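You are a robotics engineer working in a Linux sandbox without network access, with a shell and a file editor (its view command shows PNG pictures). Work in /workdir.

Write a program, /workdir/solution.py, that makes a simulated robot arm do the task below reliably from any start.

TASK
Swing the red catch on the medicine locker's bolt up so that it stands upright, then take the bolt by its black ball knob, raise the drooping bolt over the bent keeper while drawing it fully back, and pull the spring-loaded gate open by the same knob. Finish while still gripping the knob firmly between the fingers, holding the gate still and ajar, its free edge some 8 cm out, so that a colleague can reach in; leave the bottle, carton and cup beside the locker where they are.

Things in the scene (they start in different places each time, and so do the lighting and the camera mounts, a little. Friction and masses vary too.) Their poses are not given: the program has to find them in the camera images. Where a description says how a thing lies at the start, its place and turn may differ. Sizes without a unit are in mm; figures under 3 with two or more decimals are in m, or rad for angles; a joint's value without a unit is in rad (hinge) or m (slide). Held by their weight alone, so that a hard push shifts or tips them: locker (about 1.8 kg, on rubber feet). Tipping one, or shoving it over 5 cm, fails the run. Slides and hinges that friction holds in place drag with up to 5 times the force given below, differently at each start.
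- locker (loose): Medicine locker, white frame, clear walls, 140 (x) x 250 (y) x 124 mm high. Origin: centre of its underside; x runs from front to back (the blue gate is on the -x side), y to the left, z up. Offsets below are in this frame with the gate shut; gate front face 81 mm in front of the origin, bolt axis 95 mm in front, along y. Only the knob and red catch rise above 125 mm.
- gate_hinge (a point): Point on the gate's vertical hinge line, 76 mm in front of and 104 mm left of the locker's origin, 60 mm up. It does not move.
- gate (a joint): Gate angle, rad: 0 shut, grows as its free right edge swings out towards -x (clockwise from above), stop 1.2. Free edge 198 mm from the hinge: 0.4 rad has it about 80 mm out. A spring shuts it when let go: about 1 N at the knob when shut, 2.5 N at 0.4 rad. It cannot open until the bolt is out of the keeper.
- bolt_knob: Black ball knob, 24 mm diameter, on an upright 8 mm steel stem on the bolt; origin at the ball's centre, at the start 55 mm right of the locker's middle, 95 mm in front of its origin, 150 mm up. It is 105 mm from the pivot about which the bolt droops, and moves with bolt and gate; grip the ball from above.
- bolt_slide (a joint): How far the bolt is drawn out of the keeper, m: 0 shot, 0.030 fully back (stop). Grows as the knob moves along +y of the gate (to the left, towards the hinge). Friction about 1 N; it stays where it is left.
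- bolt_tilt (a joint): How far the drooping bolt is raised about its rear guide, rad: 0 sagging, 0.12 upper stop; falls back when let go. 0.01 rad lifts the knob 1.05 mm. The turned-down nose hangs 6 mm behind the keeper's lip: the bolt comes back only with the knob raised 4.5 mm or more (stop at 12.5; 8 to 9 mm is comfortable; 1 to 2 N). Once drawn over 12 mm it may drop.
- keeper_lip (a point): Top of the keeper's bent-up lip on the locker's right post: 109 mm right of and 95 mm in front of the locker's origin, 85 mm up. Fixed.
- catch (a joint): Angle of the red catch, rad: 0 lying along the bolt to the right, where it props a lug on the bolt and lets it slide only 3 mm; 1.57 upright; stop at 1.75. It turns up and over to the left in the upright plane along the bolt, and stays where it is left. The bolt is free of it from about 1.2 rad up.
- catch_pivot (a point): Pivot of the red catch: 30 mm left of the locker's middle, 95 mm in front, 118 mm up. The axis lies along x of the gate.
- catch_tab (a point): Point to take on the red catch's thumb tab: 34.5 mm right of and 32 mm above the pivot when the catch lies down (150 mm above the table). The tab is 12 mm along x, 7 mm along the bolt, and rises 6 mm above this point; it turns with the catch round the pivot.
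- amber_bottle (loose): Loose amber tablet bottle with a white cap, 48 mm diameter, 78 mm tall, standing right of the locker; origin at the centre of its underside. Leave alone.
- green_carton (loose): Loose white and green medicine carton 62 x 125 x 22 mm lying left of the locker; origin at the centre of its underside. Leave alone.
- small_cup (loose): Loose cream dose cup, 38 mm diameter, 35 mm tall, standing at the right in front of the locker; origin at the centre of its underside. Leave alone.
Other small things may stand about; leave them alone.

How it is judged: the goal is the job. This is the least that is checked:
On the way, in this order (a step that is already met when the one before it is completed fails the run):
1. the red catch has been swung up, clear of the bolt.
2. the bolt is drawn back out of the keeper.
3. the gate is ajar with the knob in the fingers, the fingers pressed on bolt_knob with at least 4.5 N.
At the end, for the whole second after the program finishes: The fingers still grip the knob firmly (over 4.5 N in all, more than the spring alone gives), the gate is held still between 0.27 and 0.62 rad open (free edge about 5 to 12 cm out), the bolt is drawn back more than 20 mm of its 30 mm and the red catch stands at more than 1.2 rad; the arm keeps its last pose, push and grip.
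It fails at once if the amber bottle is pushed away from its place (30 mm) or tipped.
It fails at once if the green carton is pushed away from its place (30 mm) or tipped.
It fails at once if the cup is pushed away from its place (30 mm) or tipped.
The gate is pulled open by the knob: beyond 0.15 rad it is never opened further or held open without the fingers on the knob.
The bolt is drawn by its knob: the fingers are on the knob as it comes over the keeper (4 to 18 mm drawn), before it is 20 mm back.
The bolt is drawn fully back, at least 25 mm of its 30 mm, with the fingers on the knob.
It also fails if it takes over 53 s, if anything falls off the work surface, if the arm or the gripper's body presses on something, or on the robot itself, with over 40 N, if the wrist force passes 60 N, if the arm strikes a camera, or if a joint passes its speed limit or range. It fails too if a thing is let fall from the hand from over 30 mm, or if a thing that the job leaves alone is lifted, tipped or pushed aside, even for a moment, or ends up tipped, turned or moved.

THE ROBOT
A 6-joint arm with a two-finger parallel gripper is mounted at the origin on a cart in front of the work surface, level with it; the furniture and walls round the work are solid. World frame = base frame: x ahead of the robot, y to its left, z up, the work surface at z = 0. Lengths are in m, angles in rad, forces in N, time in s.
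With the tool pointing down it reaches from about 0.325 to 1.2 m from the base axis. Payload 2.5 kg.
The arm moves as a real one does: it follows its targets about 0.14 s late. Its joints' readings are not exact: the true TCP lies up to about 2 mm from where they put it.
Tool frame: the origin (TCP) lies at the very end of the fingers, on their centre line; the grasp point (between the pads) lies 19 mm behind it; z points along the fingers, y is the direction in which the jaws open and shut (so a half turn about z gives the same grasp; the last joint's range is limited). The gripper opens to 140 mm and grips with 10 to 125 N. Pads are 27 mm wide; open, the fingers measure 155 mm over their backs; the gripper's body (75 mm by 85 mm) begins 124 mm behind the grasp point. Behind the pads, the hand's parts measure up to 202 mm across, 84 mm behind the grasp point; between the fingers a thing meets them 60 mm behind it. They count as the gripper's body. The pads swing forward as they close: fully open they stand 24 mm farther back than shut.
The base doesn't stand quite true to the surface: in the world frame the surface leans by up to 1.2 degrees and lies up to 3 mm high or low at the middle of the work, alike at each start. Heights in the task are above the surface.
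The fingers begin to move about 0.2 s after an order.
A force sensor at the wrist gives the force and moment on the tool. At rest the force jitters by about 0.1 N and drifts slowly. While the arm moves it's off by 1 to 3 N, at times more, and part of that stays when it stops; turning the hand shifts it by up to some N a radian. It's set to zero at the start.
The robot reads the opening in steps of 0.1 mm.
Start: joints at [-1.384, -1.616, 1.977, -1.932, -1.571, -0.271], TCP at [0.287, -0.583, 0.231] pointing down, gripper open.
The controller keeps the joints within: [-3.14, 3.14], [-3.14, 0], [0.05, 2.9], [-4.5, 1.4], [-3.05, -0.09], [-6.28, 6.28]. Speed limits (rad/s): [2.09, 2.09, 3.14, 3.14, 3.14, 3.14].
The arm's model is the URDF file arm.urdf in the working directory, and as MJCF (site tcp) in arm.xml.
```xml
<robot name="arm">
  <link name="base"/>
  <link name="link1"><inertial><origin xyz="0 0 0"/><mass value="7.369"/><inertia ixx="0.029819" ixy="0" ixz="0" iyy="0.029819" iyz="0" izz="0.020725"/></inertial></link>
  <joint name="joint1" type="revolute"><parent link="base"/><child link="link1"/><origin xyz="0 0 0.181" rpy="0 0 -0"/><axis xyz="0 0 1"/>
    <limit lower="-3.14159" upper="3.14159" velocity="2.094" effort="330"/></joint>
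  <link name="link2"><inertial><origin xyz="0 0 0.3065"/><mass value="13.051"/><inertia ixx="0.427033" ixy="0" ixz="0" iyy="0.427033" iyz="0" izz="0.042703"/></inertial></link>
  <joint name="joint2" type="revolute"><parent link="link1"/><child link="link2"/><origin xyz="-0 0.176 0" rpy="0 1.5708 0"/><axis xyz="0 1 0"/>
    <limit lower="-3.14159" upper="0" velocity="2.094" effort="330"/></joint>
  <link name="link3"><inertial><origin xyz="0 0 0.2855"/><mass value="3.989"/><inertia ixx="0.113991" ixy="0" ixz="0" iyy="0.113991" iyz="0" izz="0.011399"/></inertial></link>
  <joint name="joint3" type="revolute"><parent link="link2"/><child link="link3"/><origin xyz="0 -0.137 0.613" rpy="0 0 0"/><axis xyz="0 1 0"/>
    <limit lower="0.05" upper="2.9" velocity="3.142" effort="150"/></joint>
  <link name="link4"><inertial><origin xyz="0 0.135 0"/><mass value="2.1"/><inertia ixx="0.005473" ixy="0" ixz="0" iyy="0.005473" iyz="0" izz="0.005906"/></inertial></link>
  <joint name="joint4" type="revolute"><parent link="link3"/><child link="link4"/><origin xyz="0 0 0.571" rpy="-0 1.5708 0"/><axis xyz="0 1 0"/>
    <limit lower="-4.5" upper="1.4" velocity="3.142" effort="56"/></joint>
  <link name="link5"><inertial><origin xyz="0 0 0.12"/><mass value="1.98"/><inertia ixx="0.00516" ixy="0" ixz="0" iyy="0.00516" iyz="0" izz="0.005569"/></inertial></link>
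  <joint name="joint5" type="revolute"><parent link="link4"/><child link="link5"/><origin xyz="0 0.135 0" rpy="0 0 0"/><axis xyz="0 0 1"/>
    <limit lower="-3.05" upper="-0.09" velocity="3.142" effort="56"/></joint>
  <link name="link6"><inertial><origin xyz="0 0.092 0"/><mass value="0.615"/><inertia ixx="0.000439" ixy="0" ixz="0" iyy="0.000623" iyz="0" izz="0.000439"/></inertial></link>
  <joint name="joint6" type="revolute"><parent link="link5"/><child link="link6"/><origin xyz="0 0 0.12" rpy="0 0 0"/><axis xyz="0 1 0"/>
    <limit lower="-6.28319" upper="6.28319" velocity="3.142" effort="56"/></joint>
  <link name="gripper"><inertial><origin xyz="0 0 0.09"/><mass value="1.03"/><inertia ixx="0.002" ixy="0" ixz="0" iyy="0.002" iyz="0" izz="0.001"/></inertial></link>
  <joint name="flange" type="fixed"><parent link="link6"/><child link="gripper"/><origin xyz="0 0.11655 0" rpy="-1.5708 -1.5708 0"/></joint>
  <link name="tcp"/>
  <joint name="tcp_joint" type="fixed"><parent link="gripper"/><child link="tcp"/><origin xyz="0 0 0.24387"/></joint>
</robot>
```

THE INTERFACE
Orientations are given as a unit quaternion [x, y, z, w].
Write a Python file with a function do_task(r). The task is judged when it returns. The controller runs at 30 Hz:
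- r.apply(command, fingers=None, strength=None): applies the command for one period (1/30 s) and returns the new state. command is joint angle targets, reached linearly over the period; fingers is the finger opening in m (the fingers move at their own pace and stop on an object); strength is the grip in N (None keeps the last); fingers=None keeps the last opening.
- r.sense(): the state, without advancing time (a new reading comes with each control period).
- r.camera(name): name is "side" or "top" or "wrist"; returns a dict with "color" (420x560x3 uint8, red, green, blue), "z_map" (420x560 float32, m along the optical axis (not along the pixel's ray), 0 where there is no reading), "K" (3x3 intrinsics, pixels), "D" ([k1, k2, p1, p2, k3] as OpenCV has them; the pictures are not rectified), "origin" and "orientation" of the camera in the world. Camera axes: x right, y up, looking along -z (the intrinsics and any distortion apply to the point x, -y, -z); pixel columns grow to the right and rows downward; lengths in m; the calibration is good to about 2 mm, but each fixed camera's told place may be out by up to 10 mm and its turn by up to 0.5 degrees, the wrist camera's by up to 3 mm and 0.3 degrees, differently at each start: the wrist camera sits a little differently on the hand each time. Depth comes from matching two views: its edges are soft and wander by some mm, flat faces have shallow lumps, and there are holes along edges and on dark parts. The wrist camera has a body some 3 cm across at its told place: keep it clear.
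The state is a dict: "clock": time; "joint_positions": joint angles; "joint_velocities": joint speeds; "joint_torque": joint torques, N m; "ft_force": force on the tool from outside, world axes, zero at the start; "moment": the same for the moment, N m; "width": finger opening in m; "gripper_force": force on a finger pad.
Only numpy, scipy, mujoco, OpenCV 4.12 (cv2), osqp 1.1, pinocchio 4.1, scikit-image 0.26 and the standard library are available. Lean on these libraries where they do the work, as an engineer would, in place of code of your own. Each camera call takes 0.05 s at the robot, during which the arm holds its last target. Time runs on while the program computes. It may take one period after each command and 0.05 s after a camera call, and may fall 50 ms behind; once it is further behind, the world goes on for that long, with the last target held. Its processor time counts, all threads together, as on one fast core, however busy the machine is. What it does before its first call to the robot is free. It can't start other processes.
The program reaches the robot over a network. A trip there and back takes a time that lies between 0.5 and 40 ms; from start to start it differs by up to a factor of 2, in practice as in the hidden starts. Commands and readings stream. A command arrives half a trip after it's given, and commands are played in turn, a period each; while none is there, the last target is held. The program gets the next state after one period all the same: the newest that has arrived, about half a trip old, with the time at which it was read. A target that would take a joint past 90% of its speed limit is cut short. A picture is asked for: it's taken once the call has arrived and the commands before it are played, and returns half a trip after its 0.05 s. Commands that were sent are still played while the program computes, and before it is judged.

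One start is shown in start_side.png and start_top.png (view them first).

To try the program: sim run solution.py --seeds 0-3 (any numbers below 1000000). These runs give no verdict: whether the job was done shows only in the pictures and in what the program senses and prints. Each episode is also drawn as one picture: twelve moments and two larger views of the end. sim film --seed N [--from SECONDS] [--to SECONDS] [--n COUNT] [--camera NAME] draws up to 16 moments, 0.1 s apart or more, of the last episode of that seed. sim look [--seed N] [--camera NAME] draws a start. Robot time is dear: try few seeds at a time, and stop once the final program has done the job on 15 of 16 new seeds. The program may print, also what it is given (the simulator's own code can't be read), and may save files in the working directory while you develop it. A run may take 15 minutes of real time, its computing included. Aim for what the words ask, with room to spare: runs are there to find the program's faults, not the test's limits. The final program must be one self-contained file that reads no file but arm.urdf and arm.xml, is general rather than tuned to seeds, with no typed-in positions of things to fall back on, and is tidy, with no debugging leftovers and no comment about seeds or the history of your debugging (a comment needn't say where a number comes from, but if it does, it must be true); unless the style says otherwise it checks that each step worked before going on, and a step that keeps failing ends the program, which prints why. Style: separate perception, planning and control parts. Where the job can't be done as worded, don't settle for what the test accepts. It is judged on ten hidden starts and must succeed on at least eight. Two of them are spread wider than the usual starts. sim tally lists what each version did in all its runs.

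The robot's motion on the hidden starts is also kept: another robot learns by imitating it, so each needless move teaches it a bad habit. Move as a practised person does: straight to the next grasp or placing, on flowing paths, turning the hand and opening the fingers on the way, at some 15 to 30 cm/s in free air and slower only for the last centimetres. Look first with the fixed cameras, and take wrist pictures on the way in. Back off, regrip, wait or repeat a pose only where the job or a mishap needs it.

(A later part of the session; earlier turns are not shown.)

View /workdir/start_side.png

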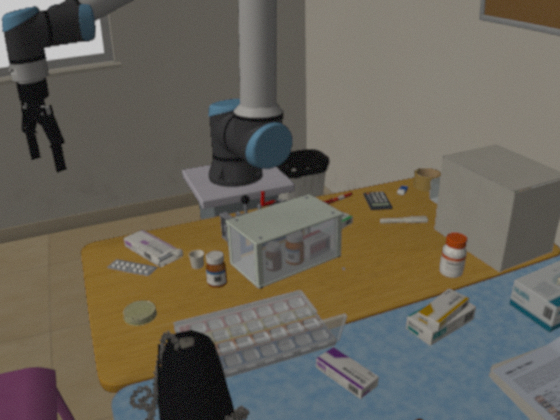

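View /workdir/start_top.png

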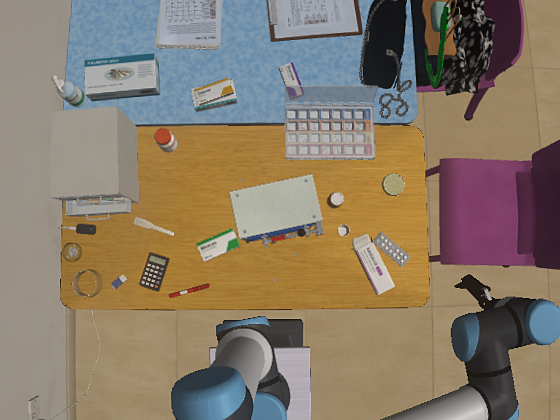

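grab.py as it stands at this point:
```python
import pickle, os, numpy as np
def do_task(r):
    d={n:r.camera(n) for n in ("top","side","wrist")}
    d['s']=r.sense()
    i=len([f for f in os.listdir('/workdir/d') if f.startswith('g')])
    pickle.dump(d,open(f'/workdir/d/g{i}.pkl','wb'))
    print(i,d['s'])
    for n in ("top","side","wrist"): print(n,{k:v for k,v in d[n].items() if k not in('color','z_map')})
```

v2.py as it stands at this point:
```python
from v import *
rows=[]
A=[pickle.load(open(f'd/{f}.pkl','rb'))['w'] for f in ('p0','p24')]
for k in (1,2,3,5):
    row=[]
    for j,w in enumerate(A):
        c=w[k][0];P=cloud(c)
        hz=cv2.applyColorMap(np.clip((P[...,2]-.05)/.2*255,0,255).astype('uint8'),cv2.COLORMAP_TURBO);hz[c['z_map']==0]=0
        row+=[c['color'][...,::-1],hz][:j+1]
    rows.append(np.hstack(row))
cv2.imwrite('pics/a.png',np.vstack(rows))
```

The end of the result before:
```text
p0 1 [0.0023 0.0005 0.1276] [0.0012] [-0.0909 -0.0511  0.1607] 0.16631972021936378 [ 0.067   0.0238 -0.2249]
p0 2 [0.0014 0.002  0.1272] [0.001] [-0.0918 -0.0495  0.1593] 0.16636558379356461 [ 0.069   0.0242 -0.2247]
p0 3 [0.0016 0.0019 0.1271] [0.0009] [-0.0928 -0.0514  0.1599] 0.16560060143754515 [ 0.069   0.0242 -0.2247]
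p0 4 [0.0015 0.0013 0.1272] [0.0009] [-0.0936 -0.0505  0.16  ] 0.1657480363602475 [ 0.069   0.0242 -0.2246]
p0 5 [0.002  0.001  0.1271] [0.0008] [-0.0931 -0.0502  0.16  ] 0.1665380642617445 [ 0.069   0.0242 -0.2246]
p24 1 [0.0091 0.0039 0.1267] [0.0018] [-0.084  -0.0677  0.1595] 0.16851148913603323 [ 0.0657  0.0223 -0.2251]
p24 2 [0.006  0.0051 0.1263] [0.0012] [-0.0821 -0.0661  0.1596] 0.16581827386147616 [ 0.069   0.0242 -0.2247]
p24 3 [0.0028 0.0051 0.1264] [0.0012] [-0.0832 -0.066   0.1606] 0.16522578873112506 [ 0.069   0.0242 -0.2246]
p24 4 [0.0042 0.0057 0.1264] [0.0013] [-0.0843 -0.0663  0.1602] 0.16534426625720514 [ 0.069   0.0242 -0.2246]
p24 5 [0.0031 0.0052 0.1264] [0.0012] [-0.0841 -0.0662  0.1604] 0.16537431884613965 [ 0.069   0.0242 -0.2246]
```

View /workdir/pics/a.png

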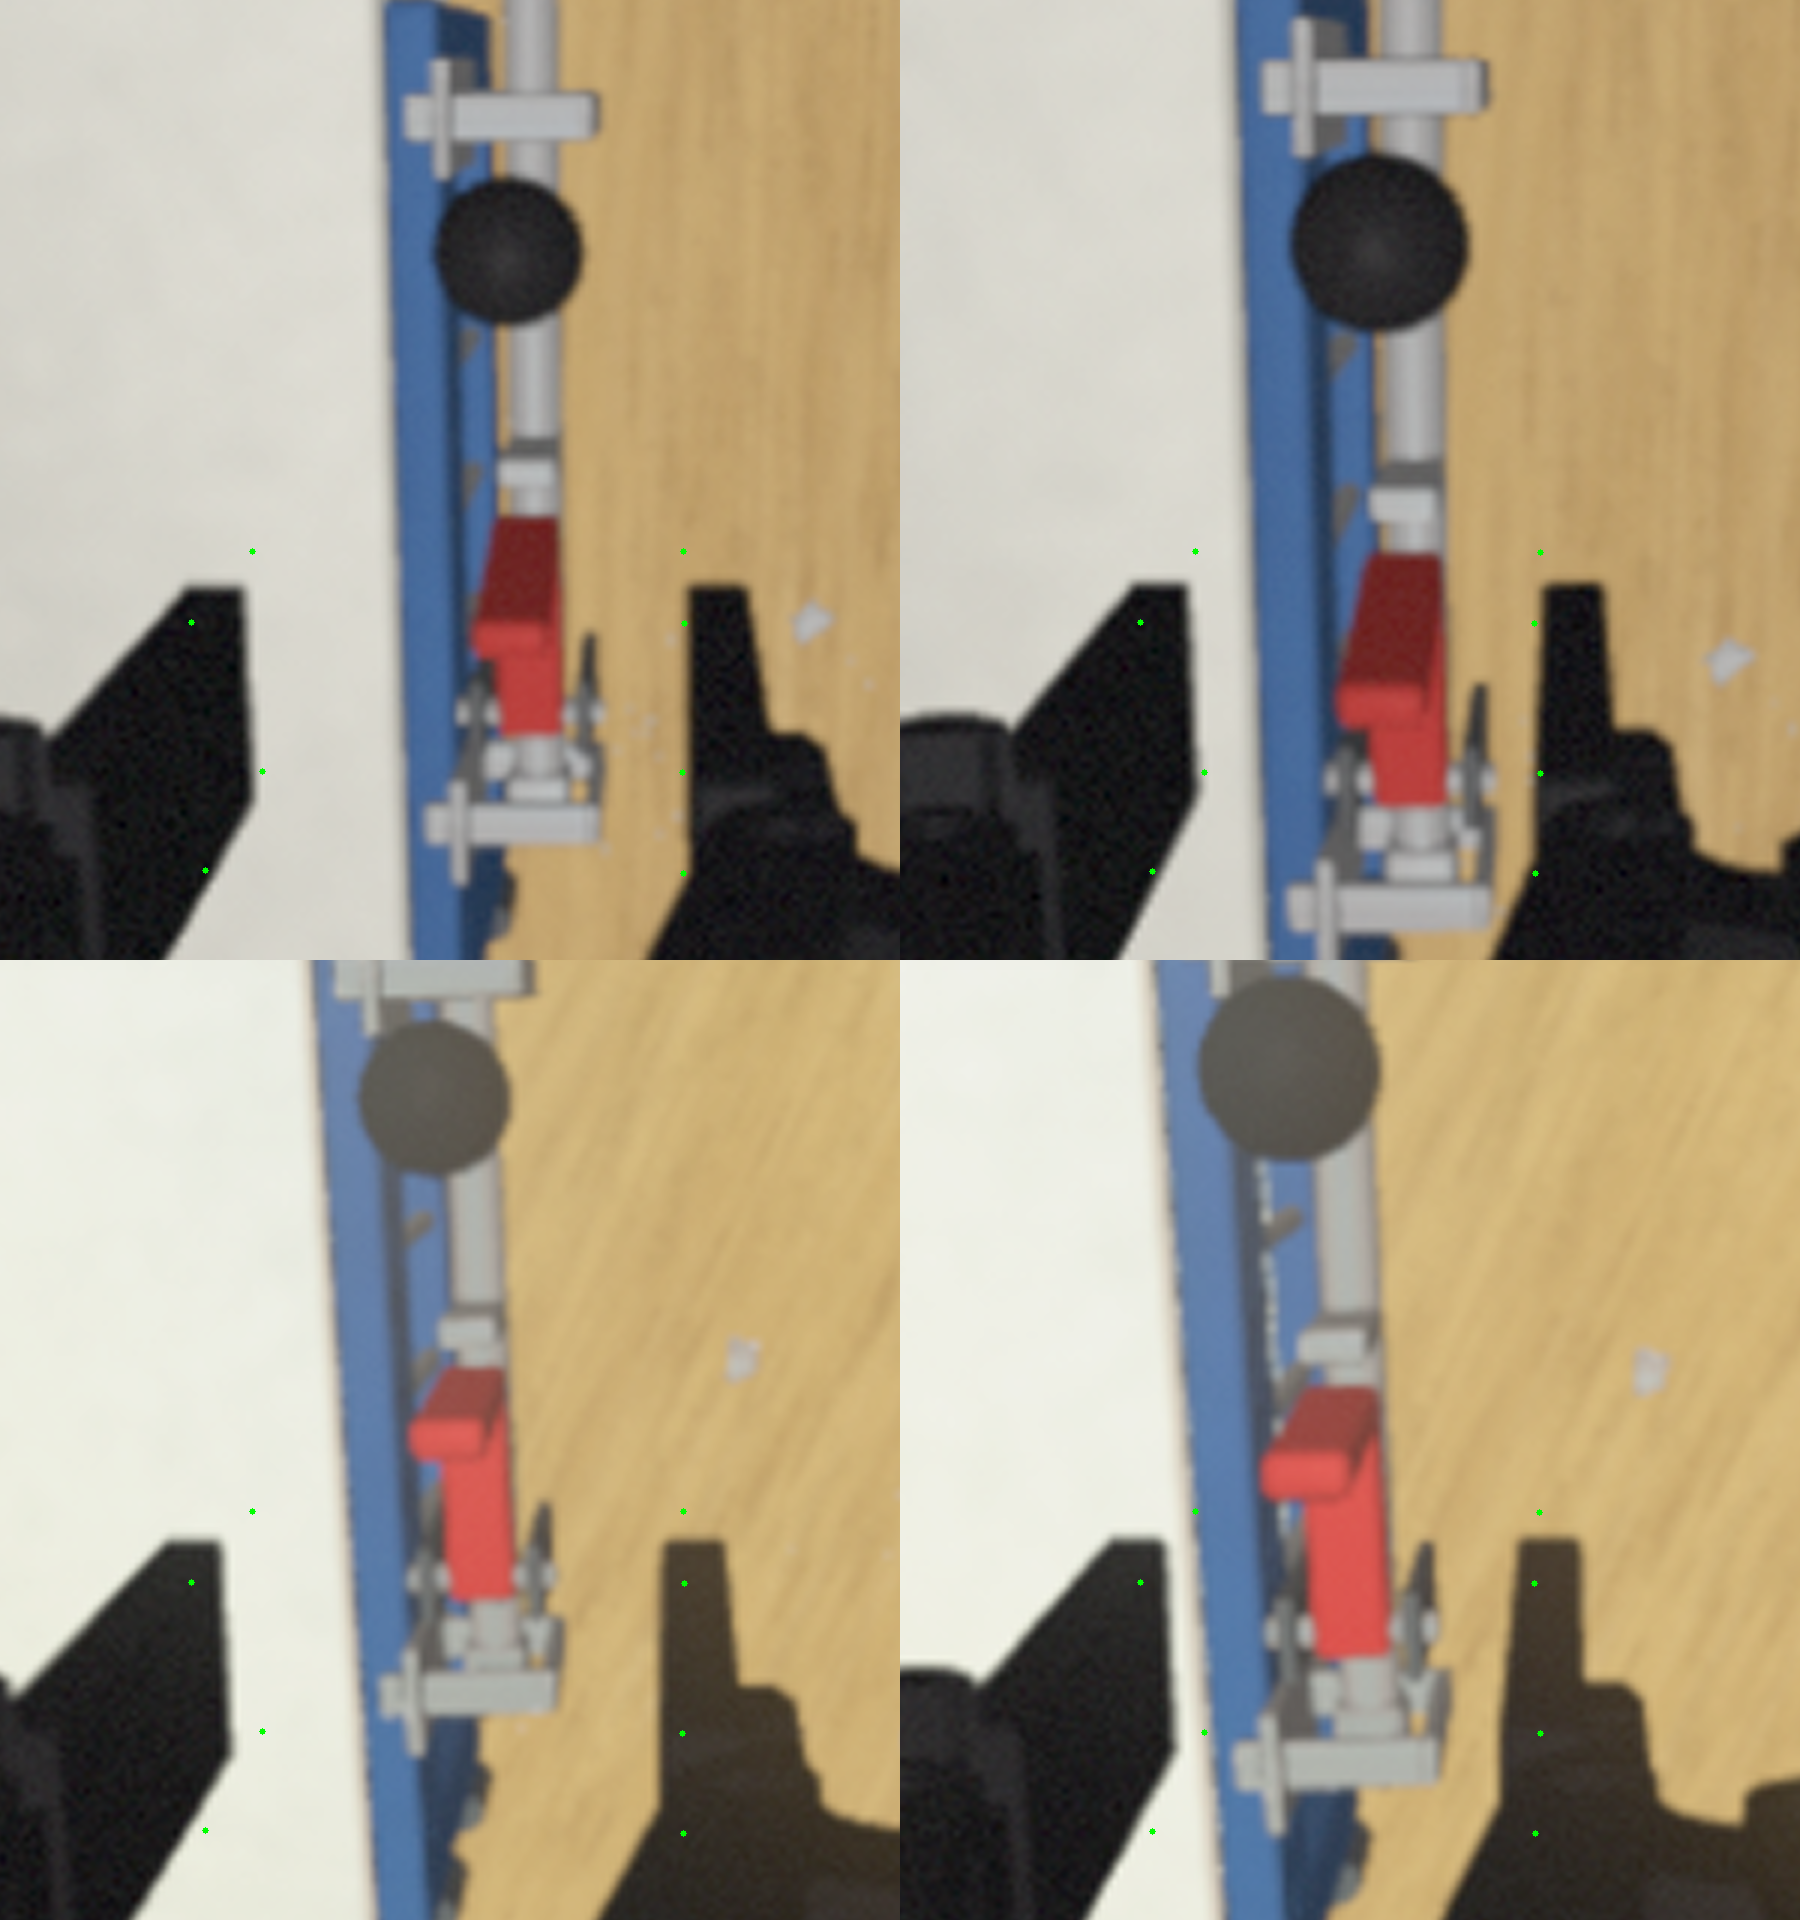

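```bash
cd /workdir; cat > solution.py <<'E'
"""Unlatch the medicine locker and hold its gate ajar by the bolt's knob.

The hand points down throughout with its jaws across the bolt. It pinches the
catch's tab and carries it round the pivot, slides along to the knob, lifts and
draws the bolt, and swings the gate about its hinge.

Parts: locker model, perception, planning, control, task. Units: m, rad, N, s.
"""
from dataclasses import dataclass

import cv2
import mujoco
import numpy as np
from scipy.interpolate import BPoly, PchipInterpolator
from scipy.ndimage import gaussian_filter1d, map_coordinates
from scipy.optimize import least_squares
from scipy.spatial.transform import Rotation

X, Y, Z = np.eye(3)
PERIOD = 1 / 30


class StepFailed(Exception):
    """A step did not have the effect it should have had."""


@dataclass
class Pose:
    """A position and a rotation matrix in the world."""
    p: np.ndarray
    R: np.ndarray

    def to_world(self, points):
        return points @ self.R.T + self.p

    def to_local(self, points):
        return (points - self.p) @ self.R

    def towards(self, other, share):
        angle = Rotation.from_matrix(other.R @ self.R.T).as_rotvec()
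        return Pose(self.p + share * (other.p - self.p), turn(share * angle) @ self.R)


def turn(rotvec):
    return Rotation.from_rotvec(rotvec).as_matrix()


def ease(share):
    share = np.clip(share, 0, 1)
    return share * share * (3 - 2 * share)


# ------------------------------------------- locker model, in the locker's frame

LID_SIZE = np.array([0.140, 0.250])
LID_HEIGHT = 0.124
HINGE = np.array([-0.076, 0.104, 0.060])
KNOB = np.array([-0.095, -0.055, 0.150])
KNOB_RADIUS = 0.012
KNOB_LEAN = 0.45            # the knob tips this far to the left per unit of lift
BOLT_TRAVEL = 0.030
CATCH_PIVOT = np.array([-0.095, 0.030, 0.118])
CATCH_ELBOW = np.array([0, -0.0345, 0])     # from the pivot, catch lying down
CATCH_TAB = np.array([0, -0.0345, 0.032])
TAB_THICKNESS = 0.012
CATCH_UPRIGHT = np.pi / 2
GATE_AJAR = 0.41


def on_catch(offset, angle):
    """Where a point of the catch is when the catch stands at `angle`."""
    return CATCH_PIVOT + offset @ turn(-angle * X).T


def on_gate(point, angle):
    """Where a point of the shut gate is when the gate is open by `angle`."""
    return HINGE + turn(-angle * Z) @ (point - HINGE)


def gate_angle(knob):
    """The gate's angle, given where the knob is."""
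    x, y, _ = HINGE - knob
    return np.arctan2(x, y) - np.arcsin((HINGE - KNOB)[0] / np.hypot(x, y))


def bolt_slide(knob):
    """How far the bolt is drawn, given where the knob is."""
    _, along, lift = on_gate(knob, -gate_angle(knob)) - KNOB
    return along - KNOB_LEAN * lift


# -------------------------------------------------------------------- perception

class View:
    """A colour and depth picture with its camera's geometry (OpenCV axes)."""

    def __init__(self, shot):
        self.color, self.depth = shot["color"], shot["z_map"]
        self.K, self.D = np.asarray(shot["K"]), np.asarray(shot["D"])
        axes = Rotation.from_quat(shot["orientation"]).as_matrix() * [1, -1, -1]
        self.pose = Pose(np.array(shot["origin"]), axes)

    def sample(self, image, points, order=1):
        """Values of a one-channel image where the world points appear."""
        local = self.pose.to_local(points.reshape(-1, 3))
        pixels = cv2.projectPoints(local, np.zeros(3), np.zeros(3), self.K, self.D)[0][:, 0]
        values = map_coordinates(image, pixels.T[::-1], float, order=order, mode="nearest")
        return values.reshape(points.shape[:-1])

    def unproject(self, rows, cols):
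        """World points seen at pixels; a hole gives the camera's own place."""
        pixels = np.stack([cols, rows], -1).reshape(-1, 1, 2).astype(float)
        rays = cv2.convertPointsToHomogeneous(cv2.undistortPoints(pixels, self.K, self.D))
        local = rays.reshape(*rows.shape, 3) * self.depth[rows, cols][..., None]
        return self.pose.to_world(local)

    def cloud(self, stride):
        height, width = self.depth.shape
        return self.unproject(*np.mgrid[:height:stride, :width:stride])

    def hidden(self, points):
        """Whether something much nearer covers the points."""
        seen = self.sample(self.depth, points, order=0)
        return (seen > 0) & (seen < self.pose.to_local(points)[..., 2] - 0.02)

    def whiteness(self):
        red, green, blue = cv2.split(self.color)
        return cv2.min(red, cv2.min(green, blue))

    def darkness(self):
        red, green, blue = cv2.split(self.color)
        return -np.log(cv2.max(red, cv2.max(green, blue)) + np.float32(20))

    def redness(self):
        red, green, blue = cv2.split(self.color.astype(np.int16))
        return (red - green > 25) & (2 * red > 3 * green) & (4 * (green - blue) < red - blue)

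    def edges(self, image, points, normals, reach):
        """Each point moved along its normal to where the image falls most steeply."""
        steps = np.linspace(-reach, reach, 41)
        profiles = self.sample(image, points[:, None] + steps[:, None] * normals[:, None])
        slope = gaussian_filter1d(profiles, 1.5, axis=1, order=1, mode="nearest")
        return points + steps[slope.argmin(axis=1), None] * normals


def find_locker(view):
    """The locker's rough pose in a fixed camera's picture."""
    cloud = view.cloud(2)
    level = np.abs(cloud[..., 2] - LID_HEIGHT) < 0.025
    mask = cv2.medianBlur(level.astype(np.uint8), 3)
    mask = cv2.morphologyEx(mask, cv2.MORPH_OPEN, cv2.getStructuringElement(cv2.MORPH_ELLIPSE, (9, 9)))
    count, labels = cv2.connectedComponents(mask)
    red = view.redness()
    round_catch = on_catch(CATCH_TAB / 2, 0) + np.mgrid[-10:11, -12:13, :1].reshape(3, -1).T * 0.003
    candidates = []
    for label in range(1, count):
        top = cloud[(labels == label) & level]
        centre, size, degrees = cv2.minAreaRect(top[:, :2].astype(np.float32))
        if np.abs(np.sort(size) - LID_SIZE).max() > 0.045:
            continue
        yaw = np.radians(degrees + 90 * (size[0] > size[1]))
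        origin = np.array([*centre, np.median(top[:, 2]) - LID_HEIGHT])
        for facing in (yaw, yaw + np.pi):
            locker = Pose(origin, turn(facing * Z))
            catch_seen = view.sample(red, locker.to_world(round_catch), order=0).sum()
            if catch_seen and locker.R[:, 0] @ origin > 0:
                candidates.append((catch_seen, locker))
    if not candidates:
        raise StepFailed("no locker with its red catch towards the robot is in view")
    return fit_lid_outline(view, max(candidates, key=lambda c: c[0])[1])


def fit_lid_plane(view, locker):
    """The locker's pose with its height and lean fitted to the lid's depth."""
    points = locker.to_local(view.cloud(5).reshape(-1, 3)) - LID_HEIGHT * Z
    points = points[(np.abs(points) < [*(LID_SIZE / 2 - 0.015), 0.025]).all(axis=1)]
    if len(points) < 100:
        raise StepFailed("the locker's lid is not where it was expected")
    terms = np.c_[points[:, :2], np.ones(len(points))]
    plane = np.median(points[:, 2]) * Z
    for tolerance in (0.005, 0.003):
        flat = np.abs(terms @ plane - points[:, 2]) < tolerance
        plane = np.linalg.lstsq(terms[flat], points[flat, 2], rcond=None)[0]
    axes = locker.R @ turn([plane[1], -plane[0], 0])
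    return Pose(locker.to_world((LID_HEIGHT + plane[2]) * Z) - LID_HEIGHT * axes[:, 2], axes)


def fit_lid_outline(view, locker):
    """The locker's pose with its place and turn fitted to the white lid's edges."""
    normals = np.repeat([X, -X, Y, -Y], 20, axis=0)
    along = np.tile(np.linspace(-0.9, 0.9, 20), 4)[:, None] * np.cross(Z, normals)
    rim = (normals + along) * [*LID_SIZE / 2, 0] + LID_HEIGHT * Z
    terms = np.c_[normals[:, :2], np.cross(rim, normals)[:, 2], np.ones(len(rim))]
    pixel = np.linalg.norm(view.pose.p - locker.to_world(LID_HEIGHT * Z)) / view.K[0, 0]
    white = view.whiteness()
    for reach in (0.028, 5 * pixel):
        found = view.edges(white, locker.to_world(rim), normals @ locker.R.T, reach)
        seen = ~view.hidden(found + 0.004 * normals @ locker.R.T)
        gaps = ((locker.to_local(found) - rim) * normals).sum(axis=1)
        # Unknowns: shift in x and y, turn, and the blur's small growth of the lid.
        A, b = np.r_[terms[seen], [[0, 0, 0, 2]]], np.r_[gaps[seen], 0]
        fit = robust_fit(A, b, pixel)
        locker = Pose(locker.to_world(np.r_[fit[:2], 0]), locker.R @ turn(fit[2] * Z))
    agree = seen & (np.abs(terms @ fit - gaps) < 1.5 * pixel)
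    long_sides, short_sides = agree.reshape(2, -1).sum(axis=1)
    if long_sides < 12 or short_sides < 8:
        raise StepFailed("the outline of the locker's lid cannot be made out")
    return locker


def robust_fit(A, b, scale):
    """Solve A x = b, discounting rows that miss by much more than `scale`."""
    x = np.zeros(A.shape[1])
    for loss in ("soft_l1", "cauchy"):
        x = least_squares(lambda v: A @ v - b / scale, x, lambda v: A, loss=loss,
                          x_scale="jac", ftol=1e-4).x
    return x * scale


def find_knob(view, locker):
    """The ball's centre in the locker's frame, with the gate shut."""
    points = locker.to_local(view.cloud(4).reshape(-1, 3))
    middle = KNOB + [0, BOLT_TRAVEL / 2, 0.008]
    ball = points[(np.abs(points - middle) < [0.013, 0.029, 0.010]).all(axis=1)]
    if len(ball) < 4:
        raise StepFailed("the knob is not to be seen on the bolt")
    centre = np.array([KNOB[0], np.median(ball[:, 1]), KNOB[2]])
    angles = np.linspace(0, 2 * np.pi, 32, endpoint=False)
    spokes = np.c_[np.cos(angles), np.sin(angles), np.zeros(len(angles))]
    terms, dark = spokes + Z, view.darkness()
    for reach in (0.008, 0.003):
        rim = centre + KNOB_RADIUS * spokes
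        found = view.edges(dark, locker.to_world(rim), spokes @ locker.R.T, reach)
        gaps = ((locker.to_local(found) - rim) * spokes).sum(axis=1)
        fit = robust_fit(terms, gaps, 0.0005)
        centre = centre + [*fit[:2], 0]
    if abs(fit[2]) > 0.002 or np.median(np.abs(terms @ fit - gaps)) > 0.001:
        raise StepFailed("the knob's outline cannot be made out")
    return centre


def find_catch_angle(view, locker):
    """The angle at which the L-shaped catch best fits the red points by its pivot."""
    rows, cols = np.nonzero(view.redness())
    if not len(rows):
        raise StepFailed("nothing red is in view")
    points = locker.to_local(view.unproject(rows, cols)) - CATCH_PIVOT
    points = points[(np.abs(points - 0.025 * Z) < [0.010, 0.055, 0.035]).all(axis=1)]
    if len(points) < 20:
        raise StepFailed("the red catch is not to be seen on the bolt")
    points = points[::1 + len(points) // 200] * [0, 1, 1]
    angles = np.linspace(0, 1.75, 71)
    lying = points @ turn(-angles[:, None] * X)
    to_arm = np.linalg.norm(lying - np.clip(lying, CATCH_ELBOW, 0), axis=-1)
    to_tab = np.linalg.norm(lying - np.clip(lying, CATCH_ELBOW, CATCH_TAB + 0.0025 * Z), axis=-1)
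    to_surface = np.abs(np.minimum(to_arm, to_tab) - 0.0035)
    return angles[np.minimum(to_surface, 0.006).mean(axis=1).argmin()]


def find_mount_error(view, tool, opening):
    """How far the fingertips appear off centre along the jaws; None if unclear."""
    dark, sides = view.darkness(), []
    for side in (-1, 1):
        tip = np.linspace(-0.008, 0.006, 9)[:, None] * X + side * opening / 2 * Y
        inwards = np.tile(-side * tool.R[:, 1], (len(tip), 1))
        found = view.edges(dark, tool.to_world(tip), inwards, 0.006)
        sides.append(np.median(tool.to_local(found)[:, 1]))
    return np.mean(sides) if abs(sides[1] - sides[0] - opening) < 0.004 else None


class Eyes:
    """Keeps the locker's pose up to date from the cameras."""

    def __init__(self, robot, tool):
        self.robot = robot
        self.locker = None
        self.mount_error = None
        camera = View(robot.camera("wrist")).pose
        self.tool_in_camera = Pose(camera.to_local(tool.p), camera.R.T @ tool.R)

    def survey(self):
        try:
            self.locker = find_locker(View(self.robot.camera("top")))
        except StepFailed:
            self.locker = find_locker(View(self.robot.camera("side")))

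    def glance(self):
        """Take a wrist picture, refine the locker's pose with it and return it."""
        view = View(self.robot.camera("wrist"))
        tool = Pose(view.pose.to_world(self.tool_in_camera.p), view.pose.R @ self.tool_in_camera.R)
        state = self.robot.sense()
        if self.mount_error is None and state["width"] > 3 * KNOB_RADIUS:
            self.mount_error = find_mount_error(view, tool, state["width"])
        view.pose.p -= (self.mount_error or 0) * tool.R[:, 1]
        self.locker = fit_lid_outline(view, fit_lid_plane(view, self.locker))
        return view


# ---------------------------------------------------------------------- planning
# A path is a function from progress (0 to 1) to the tool's pose.

HAND_AXES = np.column_stack([-Y, -X, -Z])   # in the locker's frame; camera on the right
TAB_DEPTH = 0.007           # the fingertips reach this far below the tab's point
KNOB_DEPTH = 0.015          # and this far below the ball's centre
BOLT_LIFT = 0.0085          # knob's lift while the nose passes the keeper
BOLT_CARRY = 0.003          # knob's lift from there on


def hand_at(locker, point, gate=0.0):
    """The hand square to the gate with its fingertips at a point of the locker's frame."""
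    return Pose(locker.to_world(point), locker.R @ turn(-gate * Z) @ HAND_AXES)


def tab_grasp(locker, angle):
    return hand_at(locker, on_catch(CATCH_TAB, angle) - TAB_DEPTH * Z)


def knob_grasp(locker, knob):
    return hand_at(locker, knob - KNOB_DEPTH * Z)


def straight_path(start, goal):
    return lambda s: start.towards(goal, s)


def approach_path(start, goal):
    """One sweep above the things on the table that comes down on the goal."""
    cruise = max(start.p[2], goal.p[2] + 0.11)
    above = np.r_[goal.p[:2], cruise]
    near = above + 0.1 * (start.p - above)
    curve = BPoly(np.array([start.p, (start.p + above) / 2, near, above, goal.p])[:, None], [0, 1])
    return lambda s: Pose(curve(s), start.towards(goal, ease(s / 0.7)).R)


def catch_path(locker, start, angle):
    """Carry the tab round the pivot until upright; it swivels between the pads."""
    def path(s):
        moved = on_catch(CATCH_TAB, angle + s * (CATCH_UPRIGHT - angle)) - on_catch(CATCH_TAB, angle)
        return Pose(start.p + locker.R @ moved, start.R)
    return path


def bolt_path(locker, start, slide):
    """Lift the knob, draw it over the keeper, and ease it down towards the stop."""
    left = BOLT_TRAVEL - slide
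    drawn, lift = np.array([[0, 0], [0, 0.7 * BOLT_LIFT], [0.1 * left, BOLT_LIFT],
                            [0.6 * left, BOLT_LIFT], [left, BOLT_CARRY]]).T
    curve = PchipInterpolator([0, 0.17, 0.3, 0.7, 1], np.outer(drawn + KNOB_LEAN * lift, Y) + np.outer(lift, Z))
    return lambda s: Pose(start.p + locker.R @ curve(s), start.R)


def gate_path(locker, start):
    """Swing the hand about the hinge, turning it with the gate."""
    shut = locker.to_local(start.p)
    return lambda s: Pose(locker.to_world(on_gate(shut, s * GATE_AJAR)),
                          turn(-s * GATE_AJAR * locker.R[:, 2]) @ start.R)


def timed(path, speed, speed_up=0.5, slow_down=0.25):
    """The path's poses, one per control period, from rest to rest."""
    progress = np.linspace(0, 1, 41)
    steps = np.linalg.norm(np.diff([path(s).p for s in progress], axis=0), axis=1)
    distance = np.r_[0, np.cumsum(steps + 1e-6)]
    length = distance[-1]
    speed = min(speed, np.sqrt(2 * length / (1 / speed_up + 1 / slow_down)))
    rise, fall = speed / speed_up, speed / slow_down
    duration = max(length / speed + (rise + fall) / 2, 0.2)
    times = np.arange(PERIOD / 2, duration, PERIOD)
    covered = np.cumsum(ease(times / rise) * ease((duration - times) / fall))
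    return [path(s) for s in PchipInterpolator(distance, progress)(covered / covered[-1] * length)]


def retarget(poses, goal):
    """Bend the rest of a motion so that it ends at a corrected goal."""
    shift, rotation = goal.p - poses[-1].p, goal.R @ poses[-1].R.T
    for i, pose in enumerate(poses, 1):
        yield pose.towards(Pose(pose.p + shift, rotation @ pose.R), ease(2 * i / len(poses)))


# ----------------------------------------------------------------------- control

OPENING = 0.050             # lets the catch and the knob pass between the fingers
TAB_GRIP = 10
KNOB_GRIP = 40


class Arm:
    """Streams tool poses to the joints and watches the wrist force."""

    def __init__(self, robot):
        self.robot = robot
        self.model = mujoco.MjModel.from_xml_path("arm.xml")
        self.data = mujoco.MjData(self.model)
        self.state = robot.sense()
        self.joints = np.array(self.state["joint_positions"])
        self.target = self.forward(self.joints)

    def forward(self, joints):
        self.data.qpos[:] = joints
        mujoco.mj_kinematics(self.model, self.data)
        site = self.data.site("tcp")
        return Pose(site.xpos.copy(), site.xmat.reshape(3, 3).copy())

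    def inverse(self, goal):
        joints, jacobian = self.joints.copy(), np.zeros((6, 6))
        for _ in range(10):
            pose = self.forward(joints)
            error = np.r_[goal.p - pose.p, Rotation.from_matrix(goal.R @ pose.R.T).as_rotvec()]
            if np.abs(error).max() < 1e-6:
                return joints
            mujoco.mj_comPos(self.model, self.data)
            mujoco.mj_jacSite(self.model, self.data, jacobian[:3], jacobian[3:], self.model.site("tcp").id)
            joints = np.clip(joints + np.linalg.solve(jacobian, error), *self.model.jnt_range.T)
        raise StepFailed("the pose is out of the arm's reach")

    @property
    def pose(self):
        return self.forward(self.state["joint_positions"])

    @property
    def force(self):
        return np.array(self.state["ft_force"])

    def step(self, pose, fingers=None, strength=None):
        self.joints, self.target = self.inverse(pose), pose
        self.state = self.robot.apply(self.joints, fingers, strength)

    def follow(self, poses, fingers=None, limit=14):
        """Play the poses; stop if the wrist force changes by more than `limit`."""
        before, strained = self.force, 0
        for pose in poses:
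            self.step(pose, fingers)
            load = np.linalg.norm(self.force - before)
            strained = strained + 1 if load > limit else 0
            if strained > 1:
                for back in timed(straight_path(self.target, self.pose), 0.2, 2, 2):
                    self.step(back)
                raise StepFailed(f"the hand met a resistance of {load:.0f} N")

    def holds(self, size):
        return abs(self.state["width"] - size) < 0.004 and self.state["gripper_force"] > 4

    def grip(self, size, strength):
        """Close the fingers on a thing of known size."""
        for _ in range(45):
            width = self.state["width"]
            self.step(self.target, 0.0, strength)
            still = abs(self.state["width"] - width) < 0.0003
            if still and self.holds(size) and self.state["gripper_force"] > 0.6 * strength:
                return
        raise StepFailed(f"the fingers closed to {1000 * self.state['width']:.0f} mm, not {1000 * size:.0f} mm")

    def release(self):
        for _ in range(45):
            if self.state["width"] > OPENING - 0.001:
                return
            self.step(self.target, OPENING)
        raise StepFailed("the fingers do not open")


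# -------------------------------------------------------------------------- task

ATTEMPTS = 3
GLANCE_DISTANCE = 0.06      # from the tab, where the wrist picture is taken on the way in
CATCH_TOLERANCE = 0.2


class Job:
    """The steps of the job; each checks its result and may be tried again."""

    def __init__(self, robot):
        self.arm = Arm(robot)
        self.eyes = Eyes(robot, self.arm.pose)
        self.view = None
        self.catch = 0.0

    def find_the_locker(self, _again):
        self.eyes.survey()

    def reach_the_catch(self, again):
        arm, eyes = self.arm, self.eyes
        if again:
            self.back_off()
        goal = tab_grasp(eyes.locker, self.catch)
        poses = timed(approach_path(arm.target, goal), 0.29, slow_down=0.18)
        far = sum(np.linalg.norm(pose.p - goal.p) > GLANCE_DISTANCE for pose in poses)
        arm.follow(poses[:far], OPENING)
        self.look_at_catch()
        arm.follow(retarget(poses[far:], tab_grasp(eyes.locker, self.catch)))

    def raise_the_catch(self, again):
        arm, eyes = self.arm, self.eyes
        if again:
            arm.release()
            self.look_at_catch()
            if self.catch_is_up():
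                return
            arm.follow(timed(straight_path(arm.target, tab_grasp(eyes.locker, self.catch)), 0.1))
        arm.grip(TAB_THICKNESS, TAB_GRIP)
        arm.follow(timed(catch_path(eyes.locker, arm.target, self.catch), 0.08, 0.25))
        arm.release()
        self.look_at_catch()
        if not self.catch_is_up():
            raise StepFailed(f"the catch stands at only {self.catch:.2f} rad")

    def open_the_gate(self, again):
        if again:
            self.arm.release()
            self.view = self.eyes.glance()
        self.take_knob()
        self.draw_bolt()
        self.pull_gate()

    def take_knob(self):
        arm, locker = self.arm, self.eyes.locker
        knob = find_knob(self.view, locker)
        arm.follow(timed(straight_path(arm.target, knob_grasp(locker, knob)), 0.2, slow_down=0.35))
        arm.grip(2 * KNOB_RADIUS, KNOB_GRIP)

    def draw_bolt(self):
        arm, eyes = self.arm, self.eyes
        slide = max(bolt_slide(self.held_knob()), 0)
        arm.follow(timed(bolt_path(eyes.locker, arm.target, slide), 0.04, 0.15, 0.08))
        eyes.glance()
        arm.step(arm.target)
        slide = bolt_slide(self.held_knob())
        if slide < BOLT_TRAVEL - 0.003:
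            raise StepFailed(f"the bolt came back only {1000 * slide:.0f} mm")

    def pull_gate(self):
        arm, eyes = self.arm, self.eyes
        poses = timed(gate_path(eyes.locker, arm.target), 0.07, 0.2, 0.12)
        arm.follow(poses + poses[-1:] * 5)
        angle = gate_angle(self.held_knob())
        if abs(angle - GATE_AJAR) > 0.06:
            raise StepFailed(f"the gate stands at {angle:.2f} rad")

    def look_at_catch(self):
        self.view = self.eyes.glance()
        self.catch = find_catch_angle(self.view, self.eyes.locker)

    def catch_is_up(self):
        return self.catch > CATCH_UPRIGHT - CATCH_TOLERANCE

    def held_knob(self):
        """The gripped ball's centre in the locker's frame."""
        if not self.arm.holds(2 * KNOB_RADIUS):
            raise StepFailed("the knob slipped out of the fingers")
        return self.eyes.locker.to_local(self.arm.pose.p) + KNOB_DEPTH * Z

    def back_off(self):
        start = self.arm.target
        self.arm.follow(timed(straight_path(start, Pose(start.p + 0.05 * Z, start.R)), 0.15))


def do_task(r):
    job = Job(r)
    for step in (job.find_the_locker, job.reach_the_catch, job.raise_the_catch, job.open_the_gate):
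        name = step.__name__.replace("_", " ")
        for attempt in range(ATTEMPTS):
            try:
                step(attempt > 0)
                break
            except StepFailed as why:
                print(f"Try {attempt + 1} to {name} failed: {why}.")
        else:
            print(f"Stopped: could not {name}.")
            return
    print("The gate is held ajar by the knob.")
E
cat > off.py <<'E'
import pickle,time,numpy as np
from solution import *
np.set_printoptions(precision=4,suppress=True)
def show(L): return L.p,Rotation.from_matrix(L.R).as_euler('xyz',degrees=True)
for i in range(4):
    d=pickle.load(open(f'd/g{i}.pkl','rb'))
    for n in('top','side'):
        t=time.time()
        try:print(i,n,show(find_locker(View(d[n]))),time.time()-t)
        except StepFailed as e:print(i,n,e)
class F:
    def camera(s,n):return d['w'][s.k][0] if n=='wrist' else d[n]
    def sense(s):return d['w'][s.k][1]
for f in('p0','p24'):
    d=pickle.load(open(f'd/{f}.pkl','rb'))
    for k in range(1,6):
        r=F();r.k=0;j=Job(r);j.eyes.survey();r.k=k;t=time.time()
        try:
            j.look_at_catch();t1=time.time();print(f,k,show(j.eyes.locker),j.eyes.mount_error,j.catch,find_knob(j.view,j.eyes.locker),round(t1-t,3),round(time.time()-t1,3))
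        except StepFailed as e:print(f,k,e)
    P=j.eyes.locker.to_local(j.view.cloud(1).reshape(-1,3))
    for y in(-.1,-.09,-.035,-.025):print(y,np.percentile(P[(abs(P[:,0]+.095)<.003)&(abs(P[:,1]-y)<.003)&(P[:,2]>.07)&(P[:,2]<.14),2],[50,90]))
E
python3 off.py
```

```text
0 top (array([ 0.6296, -0.0675,  0.0003]), array([0.    , 0.    , 1.0094])) 0.029906749725341797
0 side (array([ 0.6165, -0.0628, -0.0014]), array([0.    , 0.    , 1.5376])) 0.018205881118774414
1 top (array([ 0.542 , -0.0427,  0.0028]), array([ 0.    ,  0.    , -2.8319])) 0.015502214431762695
1 side (array([ 0.5441, -0.0268, -0.0079]), array([ 0.   ,  0.   , -3.748])) 0.01477670669555664
2 top (array([ 0.5733, -0.0475, -0.0029]), array([ 0.    ,  0.    , 26.6129])) 0.016236305236816406
2 side (array([ 0.5815, -0.0601, -0.0023]), array([ 0.    ,  0.    , 26.1891])) 0.017900705337524414
3 top (array([ 0.5657, -0.0775,  0.0062]), array([  0.    ,   0.    , -15.2447])) 0.01588749885559082
3 side (array([ 0.5643, -0.0766, -0.0086]), array([  0.    ,   0.    , -15.0087])) 0.017595529556274414
p0 1 (array([ 0.627 , -0.0637,  0.0035]), array([ 0.0039, -0.0244,  0.5965])) -0.0003000000000000086 0.2 [-0.0939 -0.0564  0.15  ] 0.016 0.006
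p0 2 (array([ 0.6264, -0.0642,  0.0031]), array([ 0.0721, -0.1358,  0.8879])) -0.0003000000000000398 0.30000000000000004 [-0.0939 -0.055   0.15  ] 0.011 0.007
p0 3 (array([ 0.6254, -0.0645,  0.0031]), array([ 0.0414, -0.0618,  0.9493])) -0.00030000000000003114 0.275 [-0.0938 -0.0551  0.15  ] 0.01 0.008
p0 4 (array([ 0.6249, -0.0647,  0.0031]), array([ 0.0548, -0.177 ,  0.8726])) -0.0005999999999999981 0.25 [-0.0937 -0.0552  0.15  ] 0.01 0.007
p0 5 (array([ 0.6256, -0.0647,  0.0031]), array([-0.0062, -0.216 ,  0.8628])) None 0.2 [-0.0936 -0.0554  0.15  ] 0.009 0.006
-0.1 [0.0966 0.0976]
-0.09 [0.0971 0.0986]
-0.035 [0.1004 0.1033]
-0.025 [0.1003 0.1014]
p24 1 (array([ 0.5812, -0.0583,  0.0025]), array([ 0.1155,  0.1604, 26.1743])) -0.003150000000000026 0.07500000000000001 [-0.0937 -0.0548  0.15  ] 0.011 0.007
p24 2 (array([ 0.5806, -0.0579,  0.0022]), array([ 0.132 ,  0.0701, 26.1795])) -0.0034499999999999843 0.07500000000000001 [-0.0942 -0.0548  0.15  ] 0.01 0.007
p24 3 (array([ 0.58  , -0.0583,  0.0023]), array([ 0.1114,  0.0666, 26.203 ])) -0.0034499999999999514 0.07500000000000001 [-0.0942 -0.055   0.15  ] 0.011 0.006
p24 4 (array([ 0.5794, -0.0585,  0.0024]), array([ 0.2234,  0.0214, 26.1753])) -0.003749999999999991 0.07500000000000001 [-0.094 -0.055  0.15 ] 0.011 0.007
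p24 5 (array([ 0.5829, -0.0567,  0.0024]), array([ 0.153 , -0.0671, 26.1483])) None 0.07500000000000001 [-0.094  -0.0553  0.15  ] 0.01 0.006
-0.1 [0.0962 0.098 ]
-0.09 [0.0968 0.0985]
-0.035 [0.0995 0.1007]
-0.025 [0.1005 0.1015]
```

```bash
cd /workdir; python3 - <<'E'
s=open('solution.py').read()
a=s.index('def find_catch_angle');b=s.index('def find_mount_error')
s=s[:a]+'''def find_catch_angle(view, locker):
    """The angle at which the L-shaped catch's silhouette best covers the red pixels."""
    angles = np.linspace(0, CATCH_STOP, 36)
    corners = view.project(locker.to_world(np.array([on_catch(CATCH_BOXES, a) for a in angles])))
    left, top = np.maximum(corners.min(axis=(0, 1, 2)), 0).astype(int)
    right, bottom = np.maximum(corners.max(axis=(0, 1, 2)), 0).astype(int) + 1
    red = view.redness()[top:bottom, left:right]
    if red.sum() < 30:
        raise StepFailed("the red catch is not to be seen on the bolt")
    overlaps = []
    for boxes in np.round(corners - [left, top]).astype(np.int32):
        silhouette = np.zeros(red.shape, np.uint8)
        for box in boxes:
            cv2.fillConvexPoly(silhouette, cv2.convexHull(box), 1)
        overlaps.append((silhouette & red).sum() / (silhouette | red).sum())
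    return angles[np.argmax(overlaps)]


'''+s[b:]
s=s.replace('''    def sample(self, image, points, order=1):
        """Values of a one-channel image where the world points appear."""
        local = self.pose.to_local(points.reshape(-1, 3))
        pixels = cv2.projectPoints(local, np.zeros(3), np.zeros(3), self.K, self.D)[0][:, 0]
''','''    def project(self, points):
        """Pixels (column, row) at which the world points appear."""
        local = self.pose.to_local(points.reshape(-1, 3))
        pixels = cv2.projectPoints(local, np.zeros(3), np.zeros(3), self.K, self.D)[0]
        return pixels.reshape(*points.shape[:-1], 2)

    def sample(self, image, points, order=1):
        """Values of a one-channel image where the world points appear."""
        pixels = self.project(points).reshape(-1, 2)
''')
s=s.replace('''CATCH_ELBOW = np.array([0, -0.0345, 0])     # from the pivot, catch lying down
CATCH_TAB = np.array([0, -0.0345, 0.032])
''','''CATCH_TAB = np.array([0, -0.0345, 0.032])   # from the pivot, catch lying down
CATCH_BOXES = np.array([                    # corners of its arm and its tab, likewise
    list(product((-0.006, 0.006), (-0.038, 0.003), (-0.004, 0.004))),
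    list(product((-0.006, 0.006), (-0.038, -0.031), (0.0, 0.037)))])
''').replace('CATCH_UPRIGHT = np.pi / 2\n','CATCH_UPRIGHT = np.pi / 2\nCATCH_STOP = 1.75\n').replace('import dataclass\n','import dataclass\nfrom itertools import product\n').replace('KNOB_LEAN = 0.45 ','KNOB_LEAN = 0.5  ')
open('solution.py','w').write(s)
E
python3 off.py | grep ^p | cut -c1-5,75-
cat > tail.py <<'E'

import pickle as _pk
_do=do_task
def do_task(r):
    L=[];C=[];M=[];J=[]
    class W:
        def sense(s):return r.sense()
        def camera(s,n):
            c=r.camera(n);C.append((n,c,r.sense()));return c
        def apply(s,q,f=None,g=None):
            st=r.apply(q,f,g);L.append((q,st));return st
    def wrap(n):
        f=getattr(Job,n)
        def g(s,*a):
            J[:]=[s]
            try:return f(s,*a)
            finally:
                k=s.eyes.locker;st=s.arm.state;h=k.to_local(s.arm.pose.p)+KNOB_DEPTH*Z
                x={'look_at_catch':f'catch {s.catch:.2f} mount {s.eyes.mount_error and round(s.eyes.mount_error*1e3,1)}'}.get(n) or f"slide {bolt_slide(h)*1e3:.1f} gate {gate_angle(h):.3f} w {st['width']*1e3:.1f} g {st['gripper_force']:.1f}"
                print(f"{st['clock']:.2f} {n} {np.round(k.p*1e3,1)} {np.degrees(np.arctan2(k.R[1,0],k.R[0,0])):.2f} {x}");M.append(st['clock'])
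        setattr(Job,n,g)
    for n in('look_at_catch','take_knob','draw_bolt','pull_gate'):wrap(n)
    w=W();_do(w);j=J[0]
    for _ in range(20):w.apply(j.arm.joints)
    k=j.eyes.locker
    try:j.eyes.glance();print('end locker',np.round(j.eyes.locker.p*1e3,1))
    except StepFailed as e:print(e)
    nm=f'd/r{int(C[1][1]["origin"][0]*1e6)}.pkl';print(nm)
    _pk.dump(dict(L=L,C=C,M=M,k=(k.p,k.R)),open(nm,'wb'))
E
cat > plot.py <<'E'
import sys,pickle
from solution import *
class F:
    def sense(s):return d['L'][0][1]
rows=[]
for f in sys.argv[1:]:
    d=pickle.load(open(f,'rb'));a=Arm(F());k=Pose(*d['k']);S=[s for q,s in d['L']]
    t=np.array([s['clock'] for s in S]);P=k.to_local(np.array([a.forward(s['joint_positions']).p for s in S]));Fo=np.array([s['ft_force'] for s in S])@k.R
    v=np.r_[0,0,np.linalg.norm(P[2:]-P[:-2],axis=1)/np.maximum(t[2:]-t[:-2],1e-3)]
    im=np.full((330,1500,3),255,'uint8');X_=lambda t:t/max(14,S[-1]['clock'])*1500
    for y in range(-15,16,5):cv2.line(im,(0,165-y*10),(1500,165-y*10),(220,)*3);cv2.putText(im,str(y),(0,165-y*10),0,.4,(0,0,0))
    for x in range(30):cv2.putText(im,str(x),(int(X_(x)),325),0,.4,(0,0,0))
    for m in d['M']:cv2.line(im,(int(X_(m)),0),(int(X_(m)),330),(150,)*3)
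    for y,c in((Fo[:,0],(0,0,255)),(Fo[:,1],(0,160,0)),(Fo[:,2],(255,0,0)),(v*50,(0,0,0)),(np.array([s['gripper_force'] for s in S])/4,(200,0,200)),(np.array([s['width'] for s in S])*100,(0,180,220))):
        cv2.polylines(im,[np.c_[X_(t),165-y*10].astype('i4')],False,c,1,cv2.LINE_AA)
    rows.append(im)
cv2.imwrite('pics/a.png',np.vstack(rows))
E
cat > go.sh <<'E'
cat solution.py $2 tail.py > dbg.py; sim run dbg.py --seeds $1 | tee out.txt; python3 plot.py $(grep -o 'd/r.*pkl' out.txt)
E
bash go.sh 0-1
```

View /workdir/pics/a.png

```text
p0 1 ])) -0.0003000000000000086 0.25 [-0.0939 -0.0564  0.15  ] 0.011 0.007
p0 2 ])) -0.0003000000000000398 0.30000000000000004 [-0.0939 -0.055   0.15  ] 0.01 0.007
p0 3 ])) -0.00030000000000003114 0.35000000000000003 [-0.0938 -0.0551  0.15  ] 0.009 0.006
p0 4 ])) -0.0005999999999999981 0.30000000000000004 [-0.0937 -0.0552  0.15  ] 0.012 0.007
p0 5 ])) None 0.25 [-0.0936 -0.0554  0.15  ] 0.009 0.007
p24 13])) -0.003150000000000026 0.1 [-0.0937 -0.0548  0.15  ] 0.01 0.006
p24 25])) -0.0034499999999999843 0.1 [-0.0942 -0.0548  0.15  ] 0.009 0.006
p24 3 ])) -0.0034499999999999514 0.15000000000000002 [-0.0942 -0.055   0.15  ] 0.01 0.007
p24 43])) -0.003749999999999991 0.1 [-0.094 -0.055  0.15 ] 0.01 0.006
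p24 53])) None 0.1 [-0.094  -0.0553  0.15  ] 0.009 0.006
seed 0: ran (9.27 s)
  peaks (forces smoothed over 0.04 s; joint_speed as a share of its limit): {'wrist_N': 14.25, 'joint_speed': 0.3}
  printed:
    2.45 look_at_catch [625.6 -64.7   3.1] 0.89 catch 0.30 mount -0.3
    Try 1 to raise the catch failed: the hand met a resistance of 15 N.
    5.25 look_at_catch [624.3 -64.3   2.9] 0.96 catch 0.95 mount -0.3
    7.12 look_at_catch [623.5 -36.5   2.8] 0.84 catch 0.75 mount -0.3
    Try 2 to raise the catch failed: the catch stands at only 0.75 rad.
    7.12 look_at_catch [623.5 -36.5   2.8] 0.84 catch 0.75 mount -0.3
    Try 3 to raise the catch failed: the outline of the locker's lid cannot be made out.
    Stopped: could not raise the catch.
    end locker [623.6 -38.2   2.8]
    d/r419482.pkl
seed 1: ran (11.42 s)
  peaks (forces smoothed over 0.04 s; joint_speed as a share of its limit): {'wrist_N': 12.36, 'joint_speed': 0.27}
  printed:
    2.32 look_at_catch [580.3 -58.3   2.4] 26.08 catch 0.05 mount -3.3
    Try 1 to raise the catch failed: the hand met a resistance of 15 N.
    5.38 look_at_catch [572.1 -44.1   2.3] 25.95 catch 0.80 mount -3.3
    7.32 look_at_catch [560.4 -24.2   2.3] 24.72 catch 0.75 mount -3.3
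    Try 2 to raise the catch failed: the catch stands at only 0.75 rad.
    7.32 look_at_catch [554.7 -11.6   2.3] 24.68 catch 0.40 mount -3.3
    Try 3 to raise the catch failed: the fingers closed to 0 mm, not 12 mm.
    Stopped: could not raise the catch.
    end locker [556.1 -14.1   2.3]
    d/r414269.pkl
seed 0 drawn, picture: /workdir/pics/film_8_0.png
seed 1 drawn, picture: /workdir/pics/film_8_1.png
2 run
```

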